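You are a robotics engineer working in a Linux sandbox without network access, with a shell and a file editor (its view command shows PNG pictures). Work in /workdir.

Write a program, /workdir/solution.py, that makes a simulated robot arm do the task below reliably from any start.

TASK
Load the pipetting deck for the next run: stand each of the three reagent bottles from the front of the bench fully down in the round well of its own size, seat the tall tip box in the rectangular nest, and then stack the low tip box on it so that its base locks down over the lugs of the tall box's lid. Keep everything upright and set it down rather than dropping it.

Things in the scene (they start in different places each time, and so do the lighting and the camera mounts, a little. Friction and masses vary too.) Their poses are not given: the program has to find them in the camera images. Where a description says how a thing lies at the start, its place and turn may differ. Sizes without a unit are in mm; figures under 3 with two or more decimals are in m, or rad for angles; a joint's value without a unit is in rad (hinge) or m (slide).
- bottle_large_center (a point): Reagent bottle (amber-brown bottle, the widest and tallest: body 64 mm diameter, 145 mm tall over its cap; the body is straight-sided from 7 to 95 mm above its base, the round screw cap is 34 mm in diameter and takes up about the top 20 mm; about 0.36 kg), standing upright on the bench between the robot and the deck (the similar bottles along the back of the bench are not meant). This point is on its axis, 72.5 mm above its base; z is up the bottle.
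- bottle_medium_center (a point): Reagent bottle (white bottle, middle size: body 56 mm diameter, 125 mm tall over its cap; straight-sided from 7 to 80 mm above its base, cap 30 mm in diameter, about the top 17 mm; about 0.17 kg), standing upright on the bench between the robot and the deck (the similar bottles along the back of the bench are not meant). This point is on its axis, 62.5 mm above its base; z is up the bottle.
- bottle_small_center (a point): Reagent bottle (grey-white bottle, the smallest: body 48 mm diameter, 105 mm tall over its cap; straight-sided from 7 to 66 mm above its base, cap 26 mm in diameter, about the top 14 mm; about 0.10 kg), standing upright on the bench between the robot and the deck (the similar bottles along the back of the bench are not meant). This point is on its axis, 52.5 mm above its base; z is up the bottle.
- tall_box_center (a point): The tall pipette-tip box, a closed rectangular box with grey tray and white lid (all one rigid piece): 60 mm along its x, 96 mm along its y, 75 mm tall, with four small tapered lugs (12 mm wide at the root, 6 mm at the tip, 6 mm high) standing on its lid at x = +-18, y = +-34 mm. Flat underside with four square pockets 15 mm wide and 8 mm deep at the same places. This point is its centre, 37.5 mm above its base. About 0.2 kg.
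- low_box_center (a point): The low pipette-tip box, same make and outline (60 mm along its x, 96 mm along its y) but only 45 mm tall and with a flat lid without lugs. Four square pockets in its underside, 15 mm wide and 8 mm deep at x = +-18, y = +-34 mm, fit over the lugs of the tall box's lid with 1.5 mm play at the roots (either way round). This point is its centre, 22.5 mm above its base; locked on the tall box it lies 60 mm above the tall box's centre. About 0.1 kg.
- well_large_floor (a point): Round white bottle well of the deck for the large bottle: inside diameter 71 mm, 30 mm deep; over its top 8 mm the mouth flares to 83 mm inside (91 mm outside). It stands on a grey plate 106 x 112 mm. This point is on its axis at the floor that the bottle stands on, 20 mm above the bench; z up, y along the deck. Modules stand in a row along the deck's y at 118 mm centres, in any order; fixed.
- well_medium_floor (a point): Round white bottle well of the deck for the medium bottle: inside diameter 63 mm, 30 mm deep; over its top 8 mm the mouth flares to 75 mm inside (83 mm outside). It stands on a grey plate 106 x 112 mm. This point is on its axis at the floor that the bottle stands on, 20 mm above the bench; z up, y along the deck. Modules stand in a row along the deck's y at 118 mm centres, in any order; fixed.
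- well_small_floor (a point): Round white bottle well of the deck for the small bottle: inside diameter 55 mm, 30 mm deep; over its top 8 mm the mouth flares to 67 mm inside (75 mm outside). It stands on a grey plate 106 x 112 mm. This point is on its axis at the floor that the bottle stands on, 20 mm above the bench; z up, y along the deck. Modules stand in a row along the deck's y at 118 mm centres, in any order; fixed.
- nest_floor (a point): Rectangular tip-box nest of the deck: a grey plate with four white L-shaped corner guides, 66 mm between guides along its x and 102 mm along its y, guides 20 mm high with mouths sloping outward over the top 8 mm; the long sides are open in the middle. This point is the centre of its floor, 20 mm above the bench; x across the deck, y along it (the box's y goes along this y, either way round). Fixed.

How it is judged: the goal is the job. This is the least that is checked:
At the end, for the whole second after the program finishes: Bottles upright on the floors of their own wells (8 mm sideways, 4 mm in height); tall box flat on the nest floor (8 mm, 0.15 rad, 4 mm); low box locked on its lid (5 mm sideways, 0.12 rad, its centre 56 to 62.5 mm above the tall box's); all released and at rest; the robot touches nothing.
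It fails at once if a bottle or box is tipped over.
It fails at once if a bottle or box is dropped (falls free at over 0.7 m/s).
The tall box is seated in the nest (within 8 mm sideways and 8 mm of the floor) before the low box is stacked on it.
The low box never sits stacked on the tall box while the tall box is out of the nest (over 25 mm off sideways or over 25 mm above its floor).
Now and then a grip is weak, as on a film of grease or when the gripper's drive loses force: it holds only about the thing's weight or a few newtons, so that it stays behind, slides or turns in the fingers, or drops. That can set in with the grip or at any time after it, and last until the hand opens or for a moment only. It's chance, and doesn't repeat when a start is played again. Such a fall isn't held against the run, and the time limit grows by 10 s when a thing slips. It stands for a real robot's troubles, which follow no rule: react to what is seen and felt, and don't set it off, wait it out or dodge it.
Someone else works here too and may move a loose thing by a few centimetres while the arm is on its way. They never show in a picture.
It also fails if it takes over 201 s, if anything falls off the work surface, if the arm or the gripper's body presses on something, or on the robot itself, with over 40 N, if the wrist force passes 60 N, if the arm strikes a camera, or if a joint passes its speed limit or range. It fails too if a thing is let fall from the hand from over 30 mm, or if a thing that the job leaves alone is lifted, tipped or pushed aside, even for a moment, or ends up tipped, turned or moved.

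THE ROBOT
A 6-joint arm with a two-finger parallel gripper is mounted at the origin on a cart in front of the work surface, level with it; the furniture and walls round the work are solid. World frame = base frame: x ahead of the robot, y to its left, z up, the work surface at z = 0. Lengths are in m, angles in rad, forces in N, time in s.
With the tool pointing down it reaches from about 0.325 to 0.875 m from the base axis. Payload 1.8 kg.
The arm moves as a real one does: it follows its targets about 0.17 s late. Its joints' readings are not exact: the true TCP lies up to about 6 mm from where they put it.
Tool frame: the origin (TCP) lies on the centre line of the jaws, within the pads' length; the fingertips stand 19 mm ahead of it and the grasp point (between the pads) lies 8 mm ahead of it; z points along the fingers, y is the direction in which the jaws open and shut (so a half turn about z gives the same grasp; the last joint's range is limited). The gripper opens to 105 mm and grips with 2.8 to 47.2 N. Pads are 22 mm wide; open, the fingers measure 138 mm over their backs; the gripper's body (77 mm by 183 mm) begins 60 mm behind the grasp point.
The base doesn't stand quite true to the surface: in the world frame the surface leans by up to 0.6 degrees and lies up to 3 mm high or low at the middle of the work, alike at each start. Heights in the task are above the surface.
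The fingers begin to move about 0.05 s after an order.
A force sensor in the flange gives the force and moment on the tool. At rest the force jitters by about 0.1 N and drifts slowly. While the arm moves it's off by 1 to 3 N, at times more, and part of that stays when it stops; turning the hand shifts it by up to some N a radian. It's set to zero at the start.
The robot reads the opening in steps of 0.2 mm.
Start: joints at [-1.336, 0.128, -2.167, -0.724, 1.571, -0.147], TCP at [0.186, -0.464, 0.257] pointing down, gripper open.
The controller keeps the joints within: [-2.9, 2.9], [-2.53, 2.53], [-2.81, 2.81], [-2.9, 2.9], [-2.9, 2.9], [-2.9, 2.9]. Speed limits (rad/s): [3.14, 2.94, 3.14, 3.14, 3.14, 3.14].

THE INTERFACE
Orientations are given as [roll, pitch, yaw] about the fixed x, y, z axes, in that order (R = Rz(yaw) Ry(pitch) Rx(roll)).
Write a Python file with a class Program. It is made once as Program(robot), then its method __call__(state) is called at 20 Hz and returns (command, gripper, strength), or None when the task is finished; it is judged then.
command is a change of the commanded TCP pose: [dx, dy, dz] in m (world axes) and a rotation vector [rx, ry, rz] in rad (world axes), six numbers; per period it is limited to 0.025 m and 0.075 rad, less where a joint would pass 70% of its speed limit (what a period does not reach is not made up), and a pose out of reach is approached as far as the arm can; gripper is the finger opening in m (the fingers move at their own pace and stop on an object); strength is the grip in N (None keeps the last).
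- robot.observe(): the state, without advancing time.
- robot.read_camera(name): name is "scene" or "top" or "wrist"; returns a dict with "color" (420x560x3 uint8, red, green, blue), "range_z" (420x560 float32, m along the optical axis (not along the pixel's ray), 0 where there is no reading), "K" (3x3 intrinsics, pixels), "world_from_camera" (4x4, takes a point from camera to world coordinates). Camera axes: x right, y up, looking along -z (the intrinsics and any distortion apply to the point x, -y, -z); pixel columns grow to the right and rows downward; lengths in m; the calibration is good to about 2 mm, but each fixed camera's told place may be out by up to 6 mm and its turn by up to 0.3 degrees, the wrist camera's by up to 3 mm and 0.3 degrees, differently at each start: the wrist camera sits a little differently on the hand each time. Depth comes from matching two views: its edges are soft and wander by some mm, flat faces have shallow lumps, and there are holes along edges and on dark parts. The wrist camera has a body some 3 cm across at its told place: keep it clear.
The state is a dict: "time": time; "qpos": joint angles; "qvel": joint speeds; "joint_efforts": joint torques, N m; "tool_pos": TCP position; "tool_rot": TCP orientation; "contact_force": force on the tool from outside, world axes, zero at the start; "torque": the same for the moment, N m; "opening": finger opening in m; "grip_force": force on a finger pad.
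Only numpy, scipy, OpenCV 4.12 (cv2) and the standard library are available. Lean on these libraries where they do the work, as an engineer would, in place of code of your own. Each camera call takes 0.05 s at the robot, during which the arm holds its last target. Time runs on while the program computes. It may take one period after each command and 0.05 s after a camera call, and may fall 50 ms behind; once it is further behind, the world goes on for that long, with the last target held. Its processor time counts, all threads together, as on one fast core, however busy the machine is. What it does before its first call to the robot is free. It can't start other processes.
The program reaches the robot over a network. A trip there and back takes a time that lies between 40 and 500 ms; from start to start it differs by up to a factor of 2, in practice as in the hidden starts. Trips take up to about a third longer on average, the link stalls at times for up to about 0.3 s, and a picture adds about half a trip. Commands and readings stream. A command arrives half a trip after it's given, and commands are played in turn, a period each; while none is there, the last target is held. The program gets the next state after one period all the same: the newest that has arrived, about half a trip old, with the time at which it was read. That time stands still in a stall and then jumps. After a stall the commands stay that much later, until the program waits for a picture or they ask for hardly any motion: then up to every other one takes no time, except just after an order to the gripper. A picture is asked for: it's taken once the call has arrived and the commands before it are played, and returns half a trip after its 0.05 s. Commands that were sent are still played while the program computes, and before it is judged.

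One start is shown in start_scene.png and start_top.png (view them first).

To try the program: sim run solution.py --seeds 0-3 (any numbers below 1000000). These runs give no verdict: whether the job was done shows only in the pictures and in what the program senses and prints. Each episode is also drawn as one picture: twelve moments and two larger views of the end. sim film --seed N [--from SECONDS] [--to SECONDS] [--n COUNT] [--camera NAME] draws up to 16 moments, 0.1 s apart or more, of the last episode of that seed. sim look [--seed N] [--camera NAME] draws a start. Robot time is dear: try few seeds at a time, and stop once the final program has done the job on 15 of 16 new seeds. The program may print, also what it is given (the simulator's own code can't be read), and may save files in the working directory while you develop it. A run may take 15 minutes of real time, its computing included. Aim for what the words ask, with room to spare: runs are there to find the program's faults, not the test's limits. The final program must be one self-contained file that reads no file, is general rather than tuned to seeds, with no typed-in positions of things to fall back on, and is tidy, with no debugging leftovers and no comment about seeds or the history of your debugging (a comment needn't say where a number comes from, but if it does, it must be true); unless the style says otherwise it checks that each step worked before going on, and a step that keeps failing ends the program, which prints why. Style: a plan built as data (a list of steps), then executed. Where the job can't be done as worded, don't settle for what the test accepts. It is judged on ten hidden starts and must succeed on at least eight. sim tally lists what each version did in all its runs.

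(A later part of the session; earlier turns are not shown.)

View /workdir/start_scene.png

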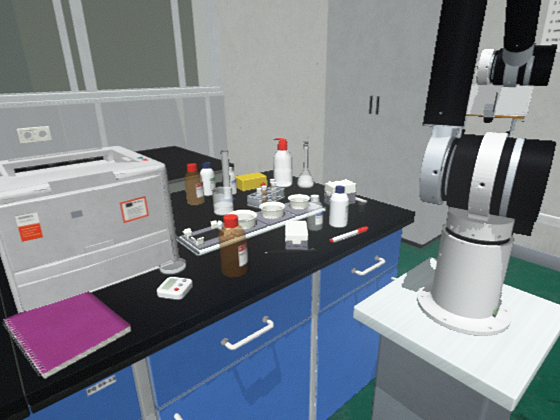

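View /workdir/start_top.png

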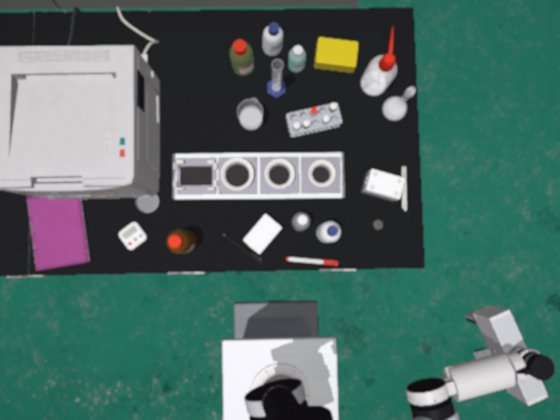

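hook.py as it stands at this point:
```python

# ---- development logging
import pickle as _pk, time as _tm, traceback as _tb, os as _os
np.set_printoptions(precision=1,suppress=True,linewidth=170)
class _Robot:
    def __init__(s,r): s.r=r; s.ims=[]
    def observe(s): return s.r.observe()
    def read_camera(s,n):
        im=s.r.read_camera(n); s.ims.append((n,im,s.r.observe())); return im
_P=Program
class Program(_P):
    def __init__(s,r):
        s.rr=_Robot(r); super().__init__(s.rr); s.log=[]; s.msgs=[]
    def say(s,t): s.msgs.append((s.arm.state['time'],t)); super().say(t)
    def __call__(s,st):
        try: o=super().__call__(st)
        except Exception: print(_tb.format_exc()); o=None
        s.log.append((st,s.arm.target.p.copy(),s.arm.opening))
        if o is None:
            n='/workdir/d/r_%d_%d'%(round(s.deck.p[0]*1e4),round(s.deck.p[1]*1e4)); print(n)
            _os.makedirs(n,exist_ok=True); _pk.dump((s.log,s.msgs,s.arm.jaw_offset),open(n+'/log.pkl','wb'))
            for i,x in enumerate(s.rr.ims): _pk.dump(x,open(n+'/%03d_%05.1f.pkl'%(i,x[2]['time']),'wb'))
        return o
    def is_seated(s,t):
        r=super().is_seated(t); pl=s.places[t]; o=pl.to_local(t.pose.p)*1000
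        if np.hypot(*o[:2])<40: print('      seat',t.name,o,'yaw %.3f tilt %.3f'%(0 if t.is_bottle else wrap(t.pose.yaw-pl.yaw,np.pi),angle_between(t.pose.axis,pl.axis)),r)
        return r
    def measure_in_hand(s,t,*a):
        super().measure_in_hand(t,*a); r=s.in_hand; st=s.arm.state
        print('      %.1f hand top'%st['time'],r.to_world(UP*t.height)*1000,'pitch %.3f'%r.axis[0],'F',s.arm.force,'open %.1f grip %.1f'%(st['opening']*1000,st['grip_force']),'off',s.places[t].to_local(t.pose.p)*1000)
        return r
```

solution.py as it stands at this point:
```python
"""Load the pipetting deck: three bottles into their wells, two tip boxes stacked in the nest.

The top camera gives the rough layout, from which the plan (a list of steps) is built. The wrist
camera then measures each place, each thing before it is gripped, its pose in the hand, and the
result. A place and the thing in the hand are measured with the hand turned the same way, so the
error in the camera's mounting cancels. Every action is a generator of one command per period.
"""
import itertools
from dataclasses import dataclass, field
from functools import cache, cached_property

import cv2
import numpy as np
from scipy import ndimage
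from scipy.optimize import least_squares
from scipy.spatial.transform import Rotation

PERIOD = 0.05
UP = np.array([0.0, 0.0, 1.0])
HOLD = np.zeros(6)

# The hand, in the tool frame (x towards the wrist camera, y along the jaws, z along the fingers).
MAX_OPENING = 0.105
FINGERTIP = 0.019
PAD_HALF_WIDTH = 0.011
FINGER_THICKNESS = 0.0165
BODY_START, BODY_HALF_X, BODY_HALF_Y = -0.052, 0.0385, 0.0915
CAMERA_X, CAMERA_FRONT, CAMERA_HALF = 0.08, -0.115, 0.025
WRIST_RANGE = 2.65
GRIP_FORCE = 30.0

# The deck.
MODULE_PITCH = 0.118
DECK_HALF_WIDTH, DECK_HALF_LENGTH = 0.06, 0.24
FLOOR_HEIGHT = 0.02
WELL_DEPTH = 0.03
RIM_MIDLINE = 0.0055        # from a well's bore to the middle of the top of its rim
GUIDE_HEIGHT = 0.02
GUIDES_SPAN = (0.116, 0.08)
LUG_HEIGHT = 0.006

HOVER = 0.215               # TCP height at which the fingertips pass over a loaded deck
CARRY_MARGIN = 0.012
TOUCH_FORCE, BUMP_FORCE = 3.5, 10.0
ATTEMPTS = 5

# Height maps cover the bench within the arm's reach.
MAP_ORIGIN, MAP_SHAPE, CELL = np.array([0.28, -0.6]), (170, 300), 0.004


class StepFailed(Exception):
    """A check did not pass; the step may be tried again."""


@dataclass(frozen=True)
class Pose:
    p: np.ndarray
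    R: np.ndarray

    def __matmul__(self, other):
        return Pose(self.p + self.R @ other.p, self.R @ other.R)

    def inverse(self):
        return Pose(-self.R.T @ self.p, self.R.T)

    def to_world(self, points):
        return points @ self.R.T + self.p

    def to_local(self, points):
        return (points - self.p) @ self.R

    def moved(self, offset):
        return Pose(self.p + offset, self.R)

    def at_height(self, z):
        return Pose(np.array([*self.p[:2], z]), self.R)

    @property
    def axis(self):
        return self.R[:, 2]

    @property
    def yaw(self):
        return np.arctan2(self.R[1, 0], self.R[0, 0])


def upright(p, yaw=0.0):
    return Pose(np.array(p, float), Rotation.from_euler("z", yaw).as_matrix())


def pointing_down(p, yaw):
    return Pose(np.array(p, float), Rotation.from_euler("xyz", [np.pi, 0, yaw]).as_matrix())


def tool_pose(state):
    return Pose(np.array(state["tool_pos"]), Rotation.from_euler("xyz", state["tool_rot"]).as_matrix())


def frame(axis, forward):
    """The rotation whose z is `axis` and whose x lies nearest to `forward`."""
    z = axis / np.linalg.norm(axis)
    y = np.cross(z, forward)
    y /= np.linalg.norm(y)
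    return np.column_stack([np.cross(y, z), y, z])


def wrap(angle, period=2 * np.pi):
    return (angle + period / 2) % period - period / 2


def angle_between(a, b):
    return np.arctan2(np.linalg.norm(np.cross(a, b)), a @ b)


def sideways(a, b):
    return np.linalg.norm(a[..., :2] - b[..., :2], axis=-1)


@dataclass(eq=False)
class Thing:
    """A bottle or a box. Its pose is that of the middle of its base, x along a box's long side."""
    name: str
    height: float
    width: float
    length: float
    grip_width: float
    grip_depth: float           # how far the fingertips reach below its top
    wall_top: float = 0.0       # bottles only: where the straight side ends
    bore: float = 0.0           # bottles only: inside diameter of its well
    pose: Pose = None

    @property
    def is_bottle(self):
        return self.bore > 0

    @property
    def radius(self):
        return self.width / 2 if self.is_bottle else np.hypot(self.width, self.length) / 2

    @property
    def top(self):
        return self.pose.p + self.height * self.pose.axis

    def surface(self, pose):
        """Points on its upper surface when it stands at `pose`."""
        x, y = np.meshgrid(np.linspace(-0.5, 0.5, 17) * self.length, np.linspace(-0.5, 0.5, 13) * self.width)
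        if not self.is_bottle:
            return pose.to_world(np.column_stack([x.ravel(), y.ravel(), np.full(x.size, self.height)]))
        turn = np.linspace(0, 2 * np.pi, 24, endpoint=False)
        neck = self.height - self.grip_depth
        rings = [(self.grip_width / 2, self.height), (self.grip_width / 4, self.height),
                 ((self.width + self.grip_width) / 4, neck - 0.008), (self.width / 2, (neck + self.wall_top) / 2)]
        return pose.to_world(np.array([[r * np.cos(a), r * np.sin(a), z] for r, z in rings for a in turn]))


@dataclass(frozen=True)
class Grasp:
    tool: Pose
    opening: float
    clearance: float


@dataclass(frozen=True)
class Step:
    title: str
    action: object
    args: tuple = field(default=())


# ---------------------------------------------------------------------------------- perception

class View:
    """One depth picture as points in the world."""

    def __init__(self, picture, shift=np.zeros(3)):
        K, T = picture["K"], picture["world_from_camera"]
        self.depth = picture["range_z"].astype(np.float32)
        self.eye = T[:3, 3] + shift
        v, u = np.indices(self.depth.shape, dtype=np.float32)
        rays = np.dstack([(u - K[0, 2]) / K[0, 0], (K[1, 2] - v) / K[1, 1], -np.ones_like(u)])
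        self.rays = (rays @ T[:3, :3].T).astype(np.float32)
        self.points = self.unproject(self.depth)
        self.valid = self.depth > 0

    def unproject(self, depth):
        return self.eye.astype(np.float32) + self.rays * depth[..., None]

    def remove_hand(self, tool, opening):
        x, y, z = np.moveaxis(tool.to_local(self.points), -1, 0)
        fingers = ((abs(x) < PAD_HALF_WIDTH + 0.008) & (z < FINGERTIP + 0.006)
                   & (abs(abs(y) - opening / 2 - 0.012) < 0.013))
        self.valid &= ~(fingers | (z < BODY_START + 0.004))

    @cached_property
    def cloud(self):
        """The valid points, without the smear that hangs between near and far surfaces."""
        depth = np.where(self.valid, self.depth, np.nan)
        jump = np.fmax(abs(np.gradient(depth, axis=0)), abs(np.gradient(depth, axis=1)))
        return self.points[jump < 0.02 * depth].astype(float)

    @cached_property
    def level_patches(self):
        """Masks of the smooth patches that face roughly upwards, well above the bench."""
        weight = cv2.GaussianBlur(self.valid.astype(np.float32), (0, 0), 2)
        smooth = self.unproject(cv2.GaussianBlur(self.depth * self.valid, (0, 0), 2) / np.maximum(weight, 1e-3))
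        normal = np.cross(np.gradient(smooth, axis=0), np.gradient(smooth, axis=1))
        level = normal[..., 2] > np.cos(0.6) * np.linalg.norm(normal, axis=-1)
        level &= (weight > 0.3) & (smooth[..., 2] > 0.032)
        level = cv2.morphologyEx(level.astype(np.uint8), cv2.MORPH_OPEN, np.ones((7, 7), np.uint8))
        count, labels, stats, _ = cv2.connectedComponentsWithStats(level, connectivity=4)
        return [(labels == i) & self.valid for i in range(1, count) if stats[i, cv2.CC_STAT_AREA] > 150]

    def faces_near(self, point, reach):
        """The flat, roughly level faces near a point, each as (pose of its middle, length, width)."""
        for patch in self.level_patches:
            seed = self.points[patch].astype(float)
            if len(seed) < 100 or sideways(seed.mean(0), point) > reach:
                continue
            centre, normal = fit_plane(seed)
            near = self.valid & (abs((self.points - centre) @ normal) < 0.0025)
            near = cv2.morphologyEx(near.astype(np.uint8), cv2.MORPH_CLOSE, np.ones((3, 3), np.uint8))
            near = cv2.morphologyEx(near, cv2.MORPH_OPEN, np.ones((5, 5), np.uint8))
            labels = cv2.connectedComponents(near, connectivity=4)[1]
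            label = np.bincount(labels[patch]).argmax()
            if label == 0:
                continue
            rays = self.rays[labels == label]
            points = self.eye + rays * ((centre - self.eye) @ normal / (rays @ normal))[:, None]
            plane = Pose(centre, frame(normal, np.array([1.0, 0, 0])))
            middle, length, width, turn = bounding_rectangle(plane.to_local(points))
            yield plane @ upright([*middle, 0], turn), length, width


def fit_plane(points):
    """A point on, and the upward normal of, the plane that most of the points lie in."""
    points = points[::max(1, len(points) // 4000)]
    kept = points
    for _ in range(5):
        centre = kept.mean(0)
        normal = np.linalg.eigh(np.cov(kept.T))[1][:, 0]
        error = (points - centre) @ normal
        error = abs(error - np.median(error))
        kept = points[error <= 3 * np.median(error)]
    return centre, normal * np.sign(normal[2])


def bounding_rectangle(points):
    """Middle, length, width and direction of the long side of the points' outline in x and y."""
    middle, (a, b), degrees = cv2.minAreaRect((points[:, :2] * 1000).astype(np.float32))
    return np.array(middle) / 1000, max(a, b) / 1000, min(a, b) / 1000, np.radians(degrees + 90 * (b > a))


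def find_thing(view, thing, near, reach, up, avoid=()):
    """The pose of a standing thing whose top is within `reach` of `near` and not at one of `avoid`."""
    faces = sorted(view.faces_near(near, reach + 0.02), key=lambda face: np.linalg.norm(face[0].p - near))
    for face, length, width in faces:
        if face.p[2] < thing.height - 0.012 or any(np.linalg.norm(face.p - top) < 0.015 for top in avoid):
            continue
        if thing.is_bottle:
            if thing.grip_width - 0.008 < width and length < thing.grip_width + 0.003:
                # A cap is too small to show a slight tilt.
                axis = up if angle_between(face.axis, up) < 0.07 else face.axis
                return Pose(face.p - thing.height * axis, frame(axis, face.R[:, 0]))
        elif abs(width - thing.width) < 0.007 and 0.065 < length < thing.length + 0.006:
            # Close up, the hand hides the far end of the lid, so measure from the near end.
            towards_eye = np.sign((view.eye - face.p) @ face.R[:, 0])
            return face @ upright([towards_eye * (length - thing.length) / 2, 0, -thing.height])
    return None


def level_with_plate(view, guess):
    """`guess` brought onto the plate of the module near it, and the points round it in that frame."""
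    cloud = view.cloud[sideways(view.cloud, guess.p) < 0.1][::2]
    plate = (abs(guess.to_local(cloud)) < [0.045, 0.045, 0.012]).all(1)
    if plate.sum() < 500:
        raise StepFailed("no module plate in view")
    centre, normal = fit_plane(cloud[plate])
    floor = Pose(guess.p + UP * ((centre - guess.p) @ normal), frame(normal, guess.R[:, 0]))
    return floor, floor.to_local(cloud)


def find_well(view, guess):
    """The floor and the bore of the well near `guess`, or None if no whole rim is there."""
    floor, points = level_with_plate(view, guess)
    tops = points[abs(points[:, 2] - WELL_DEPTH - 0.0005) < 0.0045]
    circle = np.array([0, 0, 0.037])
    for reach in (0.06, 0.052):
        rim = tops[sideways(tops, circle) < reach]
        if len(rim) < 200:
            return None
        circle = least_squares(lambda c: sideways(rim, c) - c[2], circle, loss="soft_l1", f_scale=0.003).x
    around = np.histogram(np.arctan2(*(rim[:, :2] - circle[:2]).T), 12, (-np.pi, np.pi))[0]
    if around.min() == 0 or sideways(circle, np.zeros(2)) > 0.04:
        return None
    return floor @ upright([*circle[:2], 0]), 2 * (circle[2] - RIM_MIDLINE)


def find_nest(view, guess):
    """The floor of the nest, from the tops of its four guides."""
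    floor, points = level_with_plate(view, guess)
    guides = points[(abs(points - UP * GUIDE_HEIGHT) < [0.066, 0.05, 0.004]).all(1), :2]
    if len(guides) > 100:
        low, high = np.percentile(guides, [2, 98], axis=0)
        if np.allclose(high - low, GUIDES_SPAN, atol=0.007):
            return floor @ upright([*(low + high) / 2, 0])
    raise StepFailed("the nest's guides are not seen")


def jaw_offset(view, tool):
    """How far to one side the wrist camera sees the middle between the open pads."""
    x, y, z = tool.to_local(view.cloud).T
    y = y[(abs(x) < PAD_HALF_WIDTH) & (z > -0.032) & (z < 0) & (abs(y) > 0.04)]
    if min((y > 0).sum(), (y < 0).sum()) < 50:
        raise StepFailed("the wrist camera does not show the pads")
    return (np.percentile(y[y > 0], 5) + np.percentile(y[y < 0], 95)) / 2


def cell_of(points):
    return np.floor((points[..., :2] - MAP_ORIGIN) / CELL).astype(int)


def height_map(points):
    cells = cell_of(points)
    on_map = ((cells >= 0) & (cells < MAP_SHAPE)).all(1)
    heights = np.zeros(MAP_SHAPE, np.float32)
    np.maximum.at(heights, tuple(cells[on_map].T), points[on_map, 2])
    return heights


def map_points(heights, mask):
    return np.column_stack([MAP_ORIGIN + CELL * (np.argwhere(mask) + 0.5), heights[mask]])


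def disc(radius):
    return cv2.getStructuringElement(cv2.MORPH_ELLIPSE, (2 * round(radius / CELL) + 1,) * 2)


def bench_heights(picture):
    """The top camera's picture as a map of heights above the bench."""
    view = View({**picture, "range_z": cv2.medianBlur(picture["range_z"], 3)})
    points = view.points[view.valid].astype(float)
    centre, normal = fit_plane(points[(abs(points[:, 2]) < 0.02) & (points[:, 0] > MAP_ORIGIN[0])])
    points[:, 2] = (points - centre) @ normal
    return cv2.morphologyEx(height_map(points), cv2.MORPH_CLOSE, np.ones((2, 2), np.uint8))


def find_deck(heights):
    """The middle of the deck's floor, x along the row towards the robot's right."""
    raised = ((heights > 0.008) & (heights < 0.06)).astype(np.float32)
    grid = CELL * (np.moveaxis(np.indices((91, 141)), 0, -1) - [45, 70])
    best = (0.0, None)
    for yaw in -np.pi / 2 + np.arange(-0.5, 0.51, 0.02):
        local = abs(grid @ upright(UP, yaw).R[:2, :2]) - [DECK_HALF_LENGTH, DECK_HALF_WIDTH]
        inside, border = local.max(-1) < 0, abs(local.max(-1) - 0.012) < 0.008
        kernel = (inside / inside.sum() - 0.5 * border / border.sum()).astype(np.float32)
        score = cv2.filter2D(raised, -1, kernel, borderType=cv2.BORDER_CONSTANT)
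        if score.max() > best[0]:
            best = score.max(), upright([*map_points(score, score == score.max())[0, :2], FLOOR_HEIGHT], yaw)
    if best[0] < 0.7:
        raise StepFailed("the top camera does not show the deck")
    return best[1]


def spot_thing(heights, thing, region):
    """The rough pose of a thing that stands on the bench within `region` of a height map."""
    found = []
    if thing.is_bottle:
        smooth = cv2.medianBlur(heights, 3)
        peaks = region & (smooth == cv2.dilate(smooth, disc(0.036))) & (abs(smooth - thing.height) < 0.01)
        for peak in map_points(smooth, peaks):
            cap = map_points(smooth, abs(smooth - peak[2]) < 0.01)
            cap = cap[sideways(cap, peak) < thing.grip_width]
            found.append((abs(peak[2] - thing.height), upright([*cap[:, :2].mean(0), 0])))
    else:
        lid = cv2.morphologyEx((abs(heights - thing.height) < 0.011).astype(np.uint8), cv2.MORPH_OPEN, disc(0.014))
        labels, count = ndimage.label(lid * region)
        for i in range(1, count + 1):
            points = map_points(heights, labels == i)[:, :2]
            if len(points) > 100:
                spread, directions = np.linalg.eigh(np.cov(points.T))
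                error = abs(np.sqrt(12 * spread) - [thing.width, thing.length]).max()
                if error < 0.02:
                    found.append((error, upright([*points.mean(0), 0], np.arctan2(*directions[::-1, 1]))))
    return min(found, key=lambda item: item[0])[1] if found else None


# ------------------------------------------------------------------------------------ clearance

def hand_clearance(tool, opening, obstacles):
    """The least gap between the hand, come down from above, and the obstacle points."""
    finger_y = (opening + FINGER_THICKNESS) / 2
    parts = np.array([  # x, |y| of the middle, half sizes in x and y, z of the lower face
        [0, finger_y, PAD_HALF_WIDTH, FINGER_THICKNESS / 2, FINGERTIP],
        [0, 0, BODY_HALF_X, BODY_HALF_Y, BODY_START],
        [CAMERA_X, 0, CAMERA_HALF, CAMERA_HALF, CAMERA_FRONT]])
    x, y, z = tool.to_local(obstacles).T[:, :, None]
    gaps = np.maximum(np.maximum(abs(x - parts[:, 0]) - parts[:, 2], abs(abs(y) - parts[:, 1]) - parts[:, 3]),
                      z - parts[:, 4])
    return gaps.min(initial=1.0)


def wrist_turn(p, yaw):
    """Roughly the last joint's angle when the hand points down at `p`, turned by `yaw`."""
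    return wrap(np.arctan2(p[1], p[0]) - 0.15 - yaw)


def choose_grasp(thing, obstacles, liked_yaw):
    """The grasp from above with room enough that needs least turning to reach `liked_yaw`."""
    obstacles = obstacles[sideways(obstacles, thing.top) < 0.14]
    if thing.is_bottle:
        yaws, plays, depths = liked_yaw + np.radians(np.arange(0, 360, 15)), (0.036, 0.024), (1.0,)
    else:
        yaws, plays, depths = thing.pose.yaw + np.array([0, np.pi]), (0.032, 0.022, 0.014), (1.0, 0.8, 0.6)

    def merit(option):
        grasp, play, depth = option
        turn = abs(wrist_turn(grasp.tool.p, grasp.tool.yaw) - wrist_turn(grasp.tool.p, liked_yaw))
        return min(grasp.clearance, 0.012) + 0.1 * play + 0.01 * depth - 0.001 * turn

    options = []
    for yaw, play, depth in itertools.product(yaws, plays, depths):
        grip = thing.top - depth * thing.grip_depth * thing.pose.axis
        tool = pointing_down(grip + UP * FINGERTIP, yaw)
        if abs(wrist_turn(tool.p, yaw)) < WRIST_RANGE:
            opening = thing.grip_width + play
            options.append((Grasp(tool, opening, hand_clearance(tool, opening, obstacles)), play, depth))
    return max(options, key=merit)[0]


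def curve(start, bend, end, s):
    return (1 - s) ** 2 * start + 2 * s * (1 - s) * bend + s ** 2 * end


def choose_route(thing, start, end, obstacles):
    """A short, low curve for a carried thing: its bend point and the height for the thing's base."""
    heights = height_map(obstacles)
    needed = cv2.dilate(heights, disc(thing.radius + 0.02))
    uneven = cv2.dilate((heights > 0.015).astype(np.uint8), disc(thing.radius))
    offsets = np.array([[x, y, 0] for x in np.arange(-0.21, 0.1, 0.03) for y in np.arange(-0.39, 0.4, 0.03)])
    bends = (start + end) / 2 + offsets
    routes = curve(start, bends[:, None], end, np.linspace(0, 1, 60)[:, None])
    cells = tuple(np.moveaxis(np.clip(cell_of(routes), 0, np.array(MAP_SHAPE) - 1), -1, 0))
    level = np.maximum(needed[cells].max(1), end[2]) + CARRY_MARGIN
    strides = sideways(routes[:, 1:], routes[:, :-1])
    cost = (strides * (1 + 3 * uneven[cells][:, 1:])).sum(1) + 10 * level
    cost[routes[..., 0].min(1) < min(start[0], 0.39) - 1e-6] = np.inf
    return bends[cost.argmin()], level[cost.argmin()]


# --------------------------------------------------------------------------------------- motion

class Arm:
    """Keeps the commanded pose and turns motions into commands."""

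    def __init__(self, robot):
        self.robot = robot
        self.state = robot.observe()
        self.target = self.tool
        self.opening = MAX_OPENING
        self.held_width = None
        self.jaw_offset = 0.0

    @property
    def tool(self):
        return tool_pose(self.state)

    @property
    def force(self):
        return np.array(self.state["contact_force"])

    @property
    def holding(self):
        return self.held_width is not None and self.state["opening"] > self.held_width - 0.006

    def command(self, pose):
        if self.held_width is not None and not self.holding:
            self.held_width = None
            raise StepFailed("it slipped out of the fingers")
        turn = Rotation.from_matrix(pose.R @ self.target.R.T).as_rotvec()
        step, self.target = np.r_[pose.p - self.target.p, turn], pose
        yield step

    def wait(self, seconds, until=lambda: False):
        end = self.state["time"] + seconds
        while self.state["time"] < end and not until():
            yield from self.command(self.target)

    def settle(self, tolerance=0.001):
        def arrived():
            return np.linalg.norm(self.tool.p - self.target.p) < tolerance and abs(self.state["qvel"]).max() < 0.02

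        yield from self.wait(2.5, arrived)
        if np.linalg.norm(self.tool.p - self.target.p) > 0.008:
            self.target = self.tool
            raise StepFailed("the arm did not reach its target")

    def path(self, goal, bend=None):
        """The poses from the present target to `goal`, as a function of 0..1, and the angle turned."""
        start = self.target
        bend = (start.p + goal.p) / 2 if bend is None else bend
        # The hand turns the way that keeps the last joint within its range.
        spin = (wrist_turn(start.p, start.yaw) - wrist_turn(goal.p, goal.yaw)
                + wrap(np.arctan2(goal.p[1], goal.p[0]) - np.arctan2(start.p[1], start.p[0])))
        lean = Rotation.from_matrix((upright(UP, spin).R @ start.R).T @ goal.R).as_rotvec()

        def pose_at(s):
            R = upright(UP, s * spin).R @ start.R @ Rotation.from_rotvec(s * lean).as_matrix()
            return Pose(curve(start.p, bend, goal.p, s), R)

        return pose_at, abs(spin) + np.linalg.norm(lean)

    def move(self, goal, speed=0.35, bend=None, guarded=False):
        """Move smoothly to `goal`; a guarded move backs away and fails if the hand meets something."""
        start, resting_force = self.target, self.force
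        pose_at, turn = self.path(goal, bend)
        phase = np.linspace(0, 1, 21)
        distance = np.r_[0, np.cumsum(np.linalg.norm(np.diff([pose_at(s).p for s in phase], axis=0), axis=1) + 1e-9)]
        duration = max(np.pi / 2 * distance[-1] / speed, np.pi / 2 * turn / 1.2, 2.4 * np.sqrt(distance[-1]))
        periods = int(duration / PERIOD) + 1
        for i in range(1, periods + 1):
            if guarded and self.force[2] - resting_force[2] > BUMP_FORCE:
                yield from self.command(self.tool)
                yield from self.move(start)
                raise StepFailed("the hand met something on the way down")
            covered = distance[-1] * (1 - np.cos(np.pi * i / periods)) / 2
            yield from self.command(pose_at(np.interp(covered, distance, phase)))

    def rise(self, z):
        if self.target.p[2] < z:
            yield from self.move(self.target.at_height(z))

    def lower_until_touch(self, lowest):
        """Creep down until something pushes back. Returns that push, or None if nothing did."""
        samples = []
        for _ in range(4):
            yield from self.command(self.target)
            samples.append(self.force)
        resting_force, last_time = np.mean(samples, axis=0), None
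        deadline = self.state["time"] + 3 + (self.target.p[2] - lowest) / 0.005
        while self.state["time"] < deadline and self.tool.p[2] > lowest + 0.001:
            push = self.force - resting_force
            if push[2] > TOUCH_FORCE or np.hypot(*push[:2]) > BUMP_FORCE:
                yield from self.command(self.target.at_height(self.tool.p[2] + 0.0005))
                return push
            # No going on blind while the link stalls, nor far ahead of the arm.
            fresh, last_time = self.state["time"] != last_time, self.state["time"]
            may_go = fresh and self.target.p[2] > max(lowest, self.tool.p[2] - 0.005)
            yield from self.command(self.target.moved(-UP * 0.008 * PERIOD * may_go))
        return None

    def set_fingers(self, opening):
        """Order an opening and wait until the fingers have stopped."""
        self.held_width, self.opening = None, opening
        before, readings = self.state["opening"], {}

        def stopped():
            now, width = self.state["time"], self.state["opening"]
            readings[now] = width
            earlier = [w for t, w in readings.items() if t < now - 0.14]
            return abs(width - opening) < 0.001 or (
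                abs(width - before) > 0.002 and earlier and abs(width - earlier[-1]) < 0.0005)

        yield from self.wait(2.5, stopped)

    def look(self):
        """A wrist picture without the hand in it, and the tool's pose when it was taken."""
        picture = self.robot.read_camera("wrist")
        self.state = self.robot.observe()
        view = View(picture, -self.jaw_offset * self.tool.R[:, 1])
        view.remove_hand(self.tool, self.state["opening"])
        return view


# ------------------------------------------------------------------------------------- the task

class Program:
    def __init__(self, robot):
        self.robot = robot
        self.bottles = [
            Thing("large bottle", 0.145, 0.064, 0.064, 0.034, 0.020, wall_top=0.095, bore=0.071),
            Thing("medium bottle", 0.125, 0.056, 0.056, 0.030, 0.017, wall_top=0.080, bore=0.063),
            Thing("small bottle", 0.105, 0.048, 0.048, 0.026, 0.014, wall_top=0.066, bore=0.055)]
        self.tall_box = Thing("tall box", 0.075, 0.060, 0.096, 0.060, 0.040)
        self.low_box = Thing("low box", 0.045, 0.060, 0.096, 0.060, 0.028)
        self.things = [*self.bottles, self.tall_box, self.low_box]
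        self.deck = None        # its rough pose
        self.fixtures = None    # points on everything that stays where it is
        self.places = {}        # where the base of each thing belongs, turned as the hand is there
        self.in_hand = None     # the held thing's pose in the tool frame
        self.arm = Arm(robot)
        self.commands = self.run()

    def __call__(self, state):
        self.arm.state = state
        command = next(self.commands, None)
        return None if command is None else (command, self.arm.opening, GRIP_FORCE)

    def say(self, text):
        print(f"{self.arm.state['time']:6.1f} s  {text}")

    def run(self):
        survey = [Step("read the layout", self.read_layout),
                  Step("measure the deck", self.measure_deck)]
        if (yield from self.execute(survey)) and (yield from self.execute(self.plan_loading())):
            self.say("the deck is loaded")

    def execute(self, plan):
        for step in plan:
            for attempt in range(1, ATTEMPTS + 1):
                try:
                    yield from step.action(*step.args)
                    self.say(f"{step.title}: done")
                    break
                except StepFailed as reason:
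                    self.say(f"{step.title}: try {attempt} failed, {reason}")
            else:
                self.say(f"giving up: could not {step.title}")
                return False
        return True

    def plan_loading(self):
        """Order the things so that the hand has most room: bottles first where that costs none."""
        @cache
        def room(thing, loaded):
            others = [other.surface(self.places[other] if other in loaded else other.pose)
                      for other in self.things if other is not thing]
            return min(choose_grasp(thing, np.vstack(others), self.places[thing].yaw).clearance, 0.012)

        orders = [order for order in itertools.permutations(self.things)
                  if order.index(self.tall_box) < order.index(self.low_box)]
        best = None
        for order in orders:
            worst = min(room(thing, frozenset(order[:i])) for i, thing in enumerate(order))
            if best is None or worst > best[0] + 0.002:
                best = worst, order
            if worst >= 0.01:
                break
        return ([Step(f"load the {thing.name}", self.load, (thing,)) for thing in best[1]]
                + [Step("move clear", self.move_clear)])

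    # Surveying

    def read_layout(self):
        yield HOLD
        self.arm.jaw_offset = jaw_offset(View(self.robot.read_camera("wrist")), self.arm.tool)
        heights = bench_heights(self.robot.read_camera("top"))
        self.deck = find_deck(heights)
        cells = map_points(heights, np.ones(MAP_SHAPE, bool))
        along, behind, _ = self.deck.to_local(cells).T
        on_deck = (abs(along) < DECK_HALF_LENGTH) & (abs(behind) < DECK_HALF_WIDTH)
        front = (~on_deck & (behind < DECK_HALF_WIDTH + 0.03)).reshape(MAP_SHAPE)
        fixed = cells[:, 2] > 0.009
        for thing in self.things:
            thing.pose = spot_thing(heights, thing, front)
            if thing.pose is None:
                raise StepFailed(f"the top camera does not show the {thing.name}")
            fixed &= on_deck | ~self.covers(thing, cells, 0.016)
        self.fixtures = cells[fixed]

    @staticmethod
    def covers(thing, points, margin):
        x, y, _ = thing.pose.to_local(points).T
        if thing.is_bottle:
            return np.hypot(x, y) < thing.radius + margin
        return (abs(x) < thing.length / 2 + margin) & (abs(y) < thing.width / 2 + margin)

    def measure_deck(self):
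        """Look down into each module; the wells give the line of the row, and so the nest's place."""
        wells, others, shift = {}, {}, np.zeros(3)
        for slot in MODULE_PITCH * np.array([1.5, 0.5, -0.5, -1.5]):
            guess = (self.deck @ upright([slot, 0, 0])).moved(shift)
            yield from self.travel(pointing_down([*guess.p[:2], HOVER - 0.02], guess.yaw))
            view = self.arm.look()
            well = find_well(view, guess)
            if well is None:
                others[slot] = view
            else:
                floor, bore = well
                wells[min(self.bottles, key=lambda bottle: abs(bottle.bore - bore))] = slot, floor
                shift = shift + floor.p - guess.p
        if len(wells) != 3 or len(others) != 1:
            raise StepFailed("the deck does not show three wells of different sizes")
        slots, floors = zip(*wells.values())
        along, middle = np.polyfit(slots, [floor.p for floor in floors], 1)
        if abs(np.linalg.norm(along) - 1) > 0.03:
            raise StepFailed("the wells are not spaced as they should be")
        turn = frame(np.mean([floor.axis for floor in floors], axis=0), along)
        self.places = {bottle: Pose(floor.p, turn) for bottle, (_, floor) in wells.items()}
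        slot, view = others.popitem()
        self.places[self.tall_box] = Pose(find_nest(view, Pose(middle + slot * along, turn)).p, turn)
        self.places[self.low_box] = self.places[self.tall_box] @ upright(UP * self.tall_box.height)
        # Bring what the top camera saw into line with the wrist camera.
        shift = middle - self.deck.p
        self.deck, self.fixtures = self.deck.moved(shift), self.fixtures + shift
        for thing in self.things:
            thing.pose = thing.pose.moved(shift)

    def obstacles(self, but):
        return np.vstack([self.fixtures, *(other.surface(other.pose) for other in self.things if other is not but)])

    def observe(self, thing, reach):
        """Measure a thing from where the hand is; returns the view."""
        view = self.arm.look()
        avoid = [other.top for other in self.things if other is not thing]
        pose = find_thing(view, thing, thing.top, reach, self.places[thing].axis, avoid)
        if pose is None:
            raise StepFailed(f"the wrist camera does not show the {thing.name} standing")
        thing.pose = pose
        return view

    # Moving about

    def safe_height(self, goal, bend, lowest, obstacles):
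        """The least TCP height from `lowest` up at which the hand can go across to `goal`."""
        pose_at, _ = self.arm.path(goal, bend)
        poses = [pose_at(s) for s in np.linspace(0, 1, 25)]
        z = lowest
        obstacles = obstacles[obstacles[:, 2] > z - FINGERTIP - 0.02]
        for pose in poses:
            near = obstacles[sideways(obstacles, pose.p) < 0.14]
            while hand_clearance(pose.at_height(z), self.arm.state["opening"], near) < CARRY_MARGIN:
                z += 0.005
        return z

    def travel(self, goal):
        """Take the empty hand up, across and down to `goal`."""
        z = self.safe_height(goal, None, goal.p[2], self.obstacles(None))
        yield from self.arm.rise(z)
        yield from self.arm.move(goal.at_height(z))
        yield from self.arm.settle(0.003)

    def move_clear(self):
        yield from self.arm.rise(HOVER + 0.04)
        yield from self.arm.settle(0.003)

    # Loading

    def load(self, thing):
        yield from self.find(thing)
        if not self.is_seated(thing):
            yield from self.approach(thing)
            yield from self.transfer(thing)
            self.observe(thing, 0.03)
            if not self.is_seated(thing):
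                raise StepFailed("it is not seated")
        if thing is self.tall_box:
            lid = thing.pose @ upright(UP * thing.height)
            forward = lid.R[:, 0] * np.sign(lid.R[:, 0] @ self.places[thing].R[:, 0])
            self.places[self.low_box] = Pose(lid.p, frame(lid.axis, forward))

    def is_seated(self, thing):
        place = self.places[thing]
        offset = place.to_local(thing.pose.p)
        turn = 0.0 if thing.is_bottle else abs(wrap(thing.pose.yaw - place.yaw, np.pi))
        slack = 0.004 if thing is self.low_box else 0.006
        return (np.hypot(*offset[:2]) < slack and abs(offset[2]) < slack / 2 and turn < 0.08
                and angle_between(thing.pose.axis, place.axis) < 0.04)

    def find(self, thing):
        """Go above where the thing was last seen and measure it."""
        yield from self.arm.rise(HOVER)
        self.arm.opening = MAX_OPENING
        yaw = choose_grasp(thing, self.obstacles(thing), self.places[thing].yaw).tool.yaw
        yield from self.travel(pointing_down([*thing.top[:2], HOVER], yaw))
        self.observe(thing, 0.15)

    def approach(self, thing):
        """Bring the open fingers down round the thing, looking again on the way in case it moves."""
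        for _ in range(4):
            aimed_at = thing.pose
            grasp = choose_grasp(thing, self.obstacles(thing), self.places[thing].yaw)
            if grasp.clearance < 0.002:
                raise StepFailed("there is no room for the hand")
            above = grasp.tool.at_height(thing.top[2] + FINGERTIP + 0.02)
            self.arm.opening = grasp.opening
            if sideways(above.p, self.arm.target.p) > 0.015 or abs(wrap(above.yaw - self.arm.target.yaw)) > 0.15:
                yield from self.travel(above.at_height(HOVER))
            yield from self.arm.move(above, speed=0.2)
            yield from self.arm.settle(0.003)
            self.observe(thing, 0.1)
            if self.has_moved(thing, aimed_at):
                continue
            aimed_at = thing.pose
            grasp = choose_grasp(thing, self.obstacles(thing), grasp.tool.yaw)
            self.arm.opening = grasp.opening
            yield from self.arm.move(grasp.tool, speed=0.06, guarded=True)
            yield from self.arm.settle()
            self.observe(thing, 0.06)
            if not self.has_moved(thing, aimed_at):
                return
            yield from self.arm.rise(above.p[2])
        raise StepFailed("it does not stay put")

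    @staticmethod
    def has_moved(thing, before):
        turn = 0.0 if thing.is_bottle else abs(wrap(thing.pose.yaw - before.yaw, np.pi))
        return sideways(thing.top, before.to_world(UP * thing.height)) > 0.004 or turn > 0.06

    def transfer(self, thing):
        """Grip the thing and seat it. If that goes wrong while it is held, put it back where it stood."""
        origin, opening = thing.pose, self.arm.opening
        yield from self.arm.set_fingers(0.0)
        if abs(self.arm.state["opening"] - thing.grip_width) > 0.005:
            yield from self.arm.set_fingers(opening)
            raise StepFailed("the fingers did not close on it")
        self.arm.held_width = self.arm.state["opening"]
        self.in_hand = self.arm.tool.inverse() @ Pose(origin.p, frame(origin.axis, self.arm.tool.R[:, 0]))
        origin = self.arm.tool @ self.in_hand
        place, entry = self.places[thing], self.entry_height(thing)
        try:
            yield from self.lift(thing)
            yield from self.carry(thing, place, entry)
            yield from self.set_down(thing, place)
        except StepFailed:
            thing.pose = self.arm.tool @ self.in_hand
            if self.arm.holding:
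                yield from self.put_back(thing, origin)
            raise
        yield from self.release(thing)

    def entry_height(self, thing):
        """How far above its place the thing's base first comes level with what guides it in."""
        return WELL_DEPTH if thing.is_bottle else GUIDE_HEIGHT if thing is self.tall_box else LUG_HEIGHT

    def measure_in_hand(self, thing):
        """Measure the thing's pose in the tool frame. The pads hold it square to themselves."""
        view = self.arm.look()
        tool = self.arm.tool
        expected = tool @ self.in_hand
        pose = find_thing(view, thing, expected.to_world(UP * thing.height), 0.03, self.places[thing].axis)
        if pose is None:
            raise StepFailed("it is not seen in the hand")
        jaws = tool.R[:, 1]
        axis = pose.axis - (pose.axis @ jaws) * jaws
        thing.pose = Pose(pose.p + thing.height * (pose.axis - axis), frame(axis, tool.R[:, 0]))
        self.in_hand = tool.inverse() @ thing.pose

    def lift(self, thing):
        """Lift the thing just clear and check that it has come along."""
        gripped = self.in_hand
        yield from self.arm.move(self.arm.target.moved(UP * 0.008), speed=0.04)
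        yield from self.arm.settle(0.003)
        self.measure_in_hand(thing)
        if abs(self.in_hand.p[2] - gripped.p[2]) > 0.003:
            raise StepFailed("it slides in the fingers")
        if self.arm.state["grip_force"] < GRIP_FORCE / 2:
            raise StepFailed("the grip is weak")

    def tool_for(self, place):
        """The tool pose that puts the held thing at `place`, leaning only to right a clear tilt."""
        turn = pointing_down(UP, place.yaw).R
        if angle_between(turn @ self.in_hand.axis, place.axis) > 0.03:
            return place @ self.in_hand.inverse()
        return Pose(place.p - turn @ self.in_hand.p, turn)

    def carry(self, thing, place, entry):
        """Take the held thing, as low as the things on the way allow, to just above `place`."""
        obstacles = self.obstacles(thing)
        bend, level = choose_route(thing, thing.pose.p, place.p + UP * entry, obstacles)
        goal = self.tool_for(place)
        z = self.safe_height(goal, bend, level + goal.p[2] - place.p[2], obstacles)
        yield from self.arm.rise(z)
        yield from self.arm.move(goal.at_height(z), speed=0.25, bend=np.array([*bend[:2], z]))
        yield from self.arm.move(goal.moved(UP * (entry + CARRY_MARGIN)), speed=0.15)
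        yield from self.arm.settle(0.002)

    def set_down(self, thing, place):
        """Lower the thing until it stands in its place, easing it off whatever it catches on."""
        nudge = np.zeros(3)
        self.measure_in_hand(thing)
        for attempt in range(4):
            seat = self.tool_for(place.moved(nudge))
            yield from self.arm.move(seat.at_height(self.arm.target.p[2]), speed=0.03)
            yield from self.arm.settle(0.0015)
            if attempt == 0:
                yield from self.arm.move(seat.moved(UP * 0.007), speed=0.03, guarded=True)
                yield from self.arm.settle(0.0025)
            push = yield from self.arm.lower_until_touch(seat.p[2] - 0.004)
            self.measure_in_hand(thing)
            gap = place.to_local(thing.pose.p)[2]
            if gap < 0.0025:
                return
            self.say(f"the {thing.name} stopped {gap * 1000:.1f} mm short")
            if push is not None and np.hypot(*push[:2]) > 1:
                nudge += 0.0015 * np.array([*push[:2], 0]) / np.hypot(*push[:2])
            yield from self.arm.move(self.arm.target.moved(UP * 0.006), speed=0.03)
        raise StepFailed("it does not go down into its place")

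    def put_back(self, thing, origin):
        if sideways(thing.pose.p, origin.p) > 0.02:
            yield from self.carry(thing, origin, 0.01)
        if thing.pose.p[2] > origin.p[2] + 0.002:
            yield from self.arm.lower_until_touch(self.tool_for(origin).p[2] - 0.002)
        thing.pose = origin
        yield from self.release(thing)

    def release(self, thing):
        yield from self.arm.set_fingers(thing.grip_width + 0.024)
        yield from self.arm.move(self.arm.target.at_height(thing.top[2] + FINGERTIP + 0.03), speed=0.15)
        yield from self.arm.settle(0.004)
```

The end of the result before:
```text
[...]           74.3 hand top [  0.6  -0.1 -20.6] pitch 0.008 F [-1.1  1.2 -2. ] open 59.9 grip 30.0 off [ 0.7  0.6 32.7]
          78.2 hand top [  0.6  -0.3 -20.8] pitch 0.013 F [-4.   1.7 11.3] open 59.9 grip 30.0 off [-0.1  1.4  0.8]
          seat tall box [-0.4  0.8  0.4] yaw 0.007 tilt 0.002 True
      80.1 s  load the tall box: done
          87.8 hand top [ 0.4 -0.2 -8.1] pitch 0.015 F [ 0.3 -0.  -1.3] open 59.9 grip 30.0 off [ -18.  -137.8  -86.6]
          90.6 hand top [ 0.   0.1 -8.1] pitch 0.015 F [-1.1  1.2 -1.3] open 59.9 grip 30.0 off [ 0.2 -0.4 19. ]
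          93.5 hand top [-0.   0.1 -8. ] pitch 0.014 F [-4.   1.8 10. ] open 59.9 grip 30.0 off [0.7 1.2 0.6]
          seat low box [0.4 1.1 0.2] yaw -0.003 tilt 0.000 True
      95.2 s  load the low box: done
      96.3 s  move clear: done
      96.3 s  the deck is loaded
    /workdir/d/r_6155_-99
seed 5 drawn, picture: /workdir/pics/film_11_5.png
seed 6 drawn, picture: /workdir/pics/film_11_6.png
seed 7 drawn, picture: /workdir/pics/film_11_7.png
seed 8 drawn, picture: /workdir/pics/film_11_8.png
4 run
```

```bash
cd /workdir; cat > ed.py <<'E'
s=open('solution.py').read()
def rep(a,b):
    global s
    assert s.count(a)==1,(s.count(a),a); s=s.replace(a,b)
def between(a,b,new):
    global s
    i=s.index(a); j=s.index(b,i) if b else len(s); s=s[:i]+new+s[j:]
def save(): open('solution.py','w').write(s)
E
python3 - <<'E'
from ed import *
rep('''        elif abs(width - thing.width) < 0.007 and 0.065 < length < thing.length + 0.006:
            # Close up, the hand hides the far end of the lid, so measure from the near end.
            towards_eye = np.sign((view.eye - face.p) @ face.R[:, 0])
            return face @ upright([towards_eye * (length - thing.length) / 2, 0, -thing.height])
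''','''        else:
            # Close up, the hand hides the far end of the lid, so measure from the near end.
            hidden = 0.03 if (view.eye - face.p) @ face.axis < 0.15 else 0.008
            if abs(width - thing.width) < 0.007 and -hidden < length - thing.length < 0.006:
                towards_eye = np.sign((view.eye - face.p) @ face.R[:, 0])
                return face @ upright([towards_eye * (length - thing.length) / 2, 0, -thing.height])
''')
rep('''    options = []
    for yaw, play, depth in itertools.product(yaws, plays, depths):
        grip = thing.top - depth * thing.grip_depth * thing.pose.axis
        tool = pointing_down(grip + UP * FINGERTIP, yaw)
''','''    axis = thing.pose.axis if angle_between(thing.pose.axis, UP) > 0.05 else UP
    options = []
    for yaw, play, depth in itertools.product(yaws, plays, depths):
        tool = Pose(thing.top + (FINGERTIP - depth * thing.grip_depth) * axis,
                    frame(-axis, np.array([np.cos(yaw), np.sin(yaw), 0])))
''')
rep('''    uneven = cv2''','''    nearby = cv2.dilate(heights, disc(thing.radius + 0.045))
    uneven = cv2''')
rep('''    cost = (strides * (1 + 3 * uneven[cells][:, 1:])).sum(1) + 10 * level
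''','''    risk = 3 * uneven[cells] + 2 * (nearby[cells] > level[:, None])
    cost = (strides * (1 + risk[:, 1:])).sum(1) + 10 * level
''')
rep("above = grasp.tool.at_height(thing.top[2] + FINGERTIP + 0.02)","above = grasp.tool @ upright(-UP * (thing.grip_depth + 0.02))")
rep("            yield from self.arm.rise(above.p[2])\n","            yield from self.arm.move(above, speed=0.15)\n")
rep('''        yield from self.arm.move(self.arm.target.at_height(thing.top[2] + FINGERTIP + 0.03), speed=0.15)
''','''        yield from self.arm.move(self.arm.target @ upright(-UP * (thing.grip_depth + 0.03)), speed=0.15)
''')
rep('''        return ([Step(f"load the {thing.name}", self.load, (thing,)) for thing in best[1]]
                + [Step("move clear", self.move_clear)])
''','''        loading = [Step("stack the low box", self.stack) if thing is self.low_box
                   else Step(f"seat the {thing.name}", self.load, (thing,)) for thing in best[1]]
        on_show = sorted([*self.bottles, self.low_box], key=lambda thing: self.places[thing].p[1])
        checks = [Step(f"confirm the {thing.name}", self.load, (thing,)) for thing in on_show]
        return [*loading, *checks, Step("move clear", self.move_clear)]
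''')
between('    def observe(self, thing','    # Moving about','''    def sight(self, view, thing, reach):
        avoid = [other.top for other in self.things if other is not thing]
        return find_thing(view, thing, thing.top, reach, self.places[thing].axis, avoid)

    def observe(self, thing, reach):
        """Measure a thing from where the hand is; returns the view."""
        view = self.arm.look()
        pose = self.sight(view, thing, reach)
        if pose is None:
            raise StepFailed(f"the wrist camera does not show the {thing.name} standing")
        thing.pose = pose
        return view

    def track_others(self, view, but):
        """Update the things still on the bench, any of which may have been moved."""
        waiting = [thing for thing in self.things if thing is not but and not self.is_seated(thing)]
        if not waiting:
            return
        heights = bench_heights(self.robot.read_camera("top"))
        cells = map_points(heights, np.ones(MAP_SHAPE, bool)) + self.top_shift
        for thing in waiting:
            pose = self.sight(view, thing, 0.04)
            if pose is None or abs(pose.p[2] - thing.pose.p[2]) > 0.01:
                region = (sideways(cells, thing.pose.p) < thing.radius + 0.04).reshape(MAP_SHAPE)
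                pose = spot_thing(heights, thing, region)
                pose = pose and pose.moved(self.top_shift)
            thing.pose = pose or thing.pose

''')
rep('''        shift = middle - self.deck.p
        self.deck, self.fixtures = self.deck.moved(shift), self.fixtures + shift
        for thing in self.things:
            thing.pose = thing.pose.moved(shift)
''','''        self.top_shift = middle - self.deck.p
        self.fixtures = self.fixtures + self.top_shift
        for thing in self.things:
            thing.pose = thing.pose.moved(self.top_shift)
''')
rep("        self.fixtures = None ","        self.top_shift = None   # from where the top camera sees things to where the wrist camera does\n        self.fixtures = None ")
rep("        self.arm = Arm(robot)\n","        self.stacking_tried = False\n        self.arm = Arm(robot)\n")
rep('''    def load(self, thing):
        yield from self.find(thing)
''','''    def stack(self):
        """Load the low box. An earlier try may have shifted the tall one: if it shows, check it first."""
        if self.stacking_tried and sideways(self.low_box.pose.p, self.tall_box.pose.p) > 0.12:
            yield from self.load(self.tall_box)
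        self.stacking_tried = True
        yield from self.load(self.low_box)

    def load(self, thing):
        """Look at the thing and, unless it is there already, put it in its place."""
        yield from self.find(thing)
''')
rep('''        yield from self.arm.rise(HOVER)
        self.arm.opening = MAX_OPENING
''','''        if self.arm.holding:
            raise StepFailed("the hand could not set down what it holds")
        yield from self.arm.rise(HOVER)
        self.arm.opening = MAX_OPENING
''')
rep("        self.observe(thing, 0.15)\n","        self.track_others(self.observe(thing, 0.15), thing)\n")
rep('''                yield from self.put_back(thing, origin)
            raise
''','''                yield from self.put_back(thing, origin)
            else:
                self.arm.held_width = None
            raise
''')
rep("field(default=())","()"); rep("import dataclass, field","import dataclass")
save()
E
cat > inject.py <<'E'

_Q=Program
class Program(_Q):
    "lets go of each thing once, part of the way along its carry"
    def __init__(s,r):
        super().__init__(r); s.done=set(); s.cur=None; s.until=0; s.rng=np.random.default_rng()
    def carry(s,t,place,entry):
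        if t not in s.done: s.cur=(t,place,s.rng.uniform(*FRAC)*sideways(t.pose.p,place.p))
        yield from super().carry(t,place,entry)
    def __call__(s,st):
        o=super().__call__(st)
        if s.cur and sideways(s.arm.target.p,s.cur[1].p)<s.cur[2]:
            t=s.cur[0]; s.done.add(t); s.cur=None; s.until=6; s.w=t.grip_width+.004
            print('   INJECT',t.name,st['time'],(s.arm.target@s.in_hand).p*1000)
        if o and s.until>0: s.until-=1; return o[0],s.w,o[2]
        return o
E
sed -i "s/if np.hypot(\*o\[:2\])<40: print/if np.hypot(*o[:2])<40 and s.lastp.get(t) is not t.pose: s.lastp[t]=t.pose; print/; s/s.log=\[\]; s.msgs=\[\]/s.log=[]; s.msgs=[]; s.lastp={}/" hook.py
(cat solution.py hook.py; echo "FRAC=(.15,.95)"; cat inject.py) > inj.py; rm -r d/r_*; sim run inj.py --seeds 9-11 | grep -v "hand top"
```

```text
seed 9: ran (36.47 s, 1.82 s of it while the program computed)
  peaks (forces smoothed over 0.04 s; joint_speed as a share of its limit): {'wrist_N': 4.76, 'joint_speed': 0.29}; upsets: ['bottle_large was moved 22 mm at 21.0 s']
  printed:
       0.0 s  read the layout: done
      10.8 s  measure the deck: try 1 failed, the nest's guides are not seen
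      17.8 s  measure the deck: done
       INJECT large bottle 30.1917 [500.2 172.9  62.9]
      30.8 s  seat the large bottle: try 1 failed, it slipped out of the fingers
      32.9 s  seat the large bottle: try 2 failed, the wrist camera does not show the large bottle standing
      34.1 s  seat the large bottle: try 3 failed, the wrist camera does not show the large bottle standing
      34.6 s  seat the large bottle: try 4 failed, the wrist camera does not show the large bottle standing
      35.0 s  seat the large bottle: try 5 failed, the wrist camera does not show the large bottle standing
      35.0 s  giving up: could not seat the large bottle
    /workdir/d/r_6380_420
seed 10: ran (84.53 s, 4.24 s of it while the program computed)
  peaks (forces smoothed over 0.04 s; joint_speed as a share of its limit): {'wrist_N': 11.16, 'joint_speed': 0.3}
  printed:
       0.0 s  read the layout: done
       9.2 s  measure the deck: done
       INJECT large bottle 20.0 [ 482.  -154.    60.7]
      20.6 s  seat the large bottle: try 1 failed, it slipped out of the fingers
          seat large bottle [ 0.4  1.5 -0.7] yaw 0.000 tilt 0.000 True
      40.5 s  seat the large bottle: done
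       INJECT medium bottle 50.325 [505.  -89.7  59.5]
      51.0 s  seat the medium bottle: try 1 failed, it slipped out of the fingers
          seat medium bottle [ 0.7  1.3 -0.4] yaw 0.000 tilt 0.000 True
      68.5 s  seat the medium bottle: done
       INJECT small bottle 79.6333 [631.4 221.2  61. ]
      80.3 s  seat the small bottle: try 1 failed, it slipped out of the fingers
      81.5 s  seat the small bottle: try 2 failed, the wrist camera does not show the small bottle standing
      82.2 s  seat the small bottle: try 3 failed, the wrist camera does not show the small bottle standing
      82.5 s  seat the small bottle: try 4 failed, the wrist camera does not show the small bottle standing
      83.0 s  seat the small bottle: try 5 failed, the wrist camera does not show the small bottle standing
      83.0 s  giving up: could not seat the small bottle
    /workdir/d/r_6580_380
seed 11: ran (51.64 s, 3.01 s of it while the program computed)
  peaks (forces smoothed over 0.04 s; joint_speed as a share of its limit): {'wrist_N': 8.72, 'joint_speed': 0.31}
  printed:
       0.0 s  read the layout: done
       8.2 s  measure the deck: done
       INJECT large bottle 17.2667 [500.7 247.6  61. ]
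      17.9 s  seat the large bottle: try 1 failed, it slipped out of the fingers
          seat large bottle [ 1.5 -0.2 -0.7] yaw 0.000 tilt 0.000 True
      35.6 s  seat the large bottle: done
       INJECT medium bottle 46.0667 [551.1 -61.4  60.3]
      46.7 s  seat the medium bottle: try 1 failed, it slipped out of the fingers
      48.5 s  seat the medium bottle: try 2 failed, the wrist camera does not show the medium bottle standing
      49.4 s  seat the medium bottle: try 3 failed, the wrist camera does not show the medium bottle standing
      49.7 s  seat the medium bottle: try 4 failed, the wrist camera does not show the medium bottle standing
      50.1 s  seat the medium bottle: try 5 failed, the wrist camera does not show the medium bottle standing
      50.1 s  giving up: could not seat the medium bottle
    /workdir/d/r_6260_-540
seed 9 drawn, picture: /workdir/pics/film_14_9.png
seed 10 drawn, picture: /workdir/pics/film_14_10.png
seed 11 drawn, picture: /workdir/pics/film_14_11.png
3 run
```

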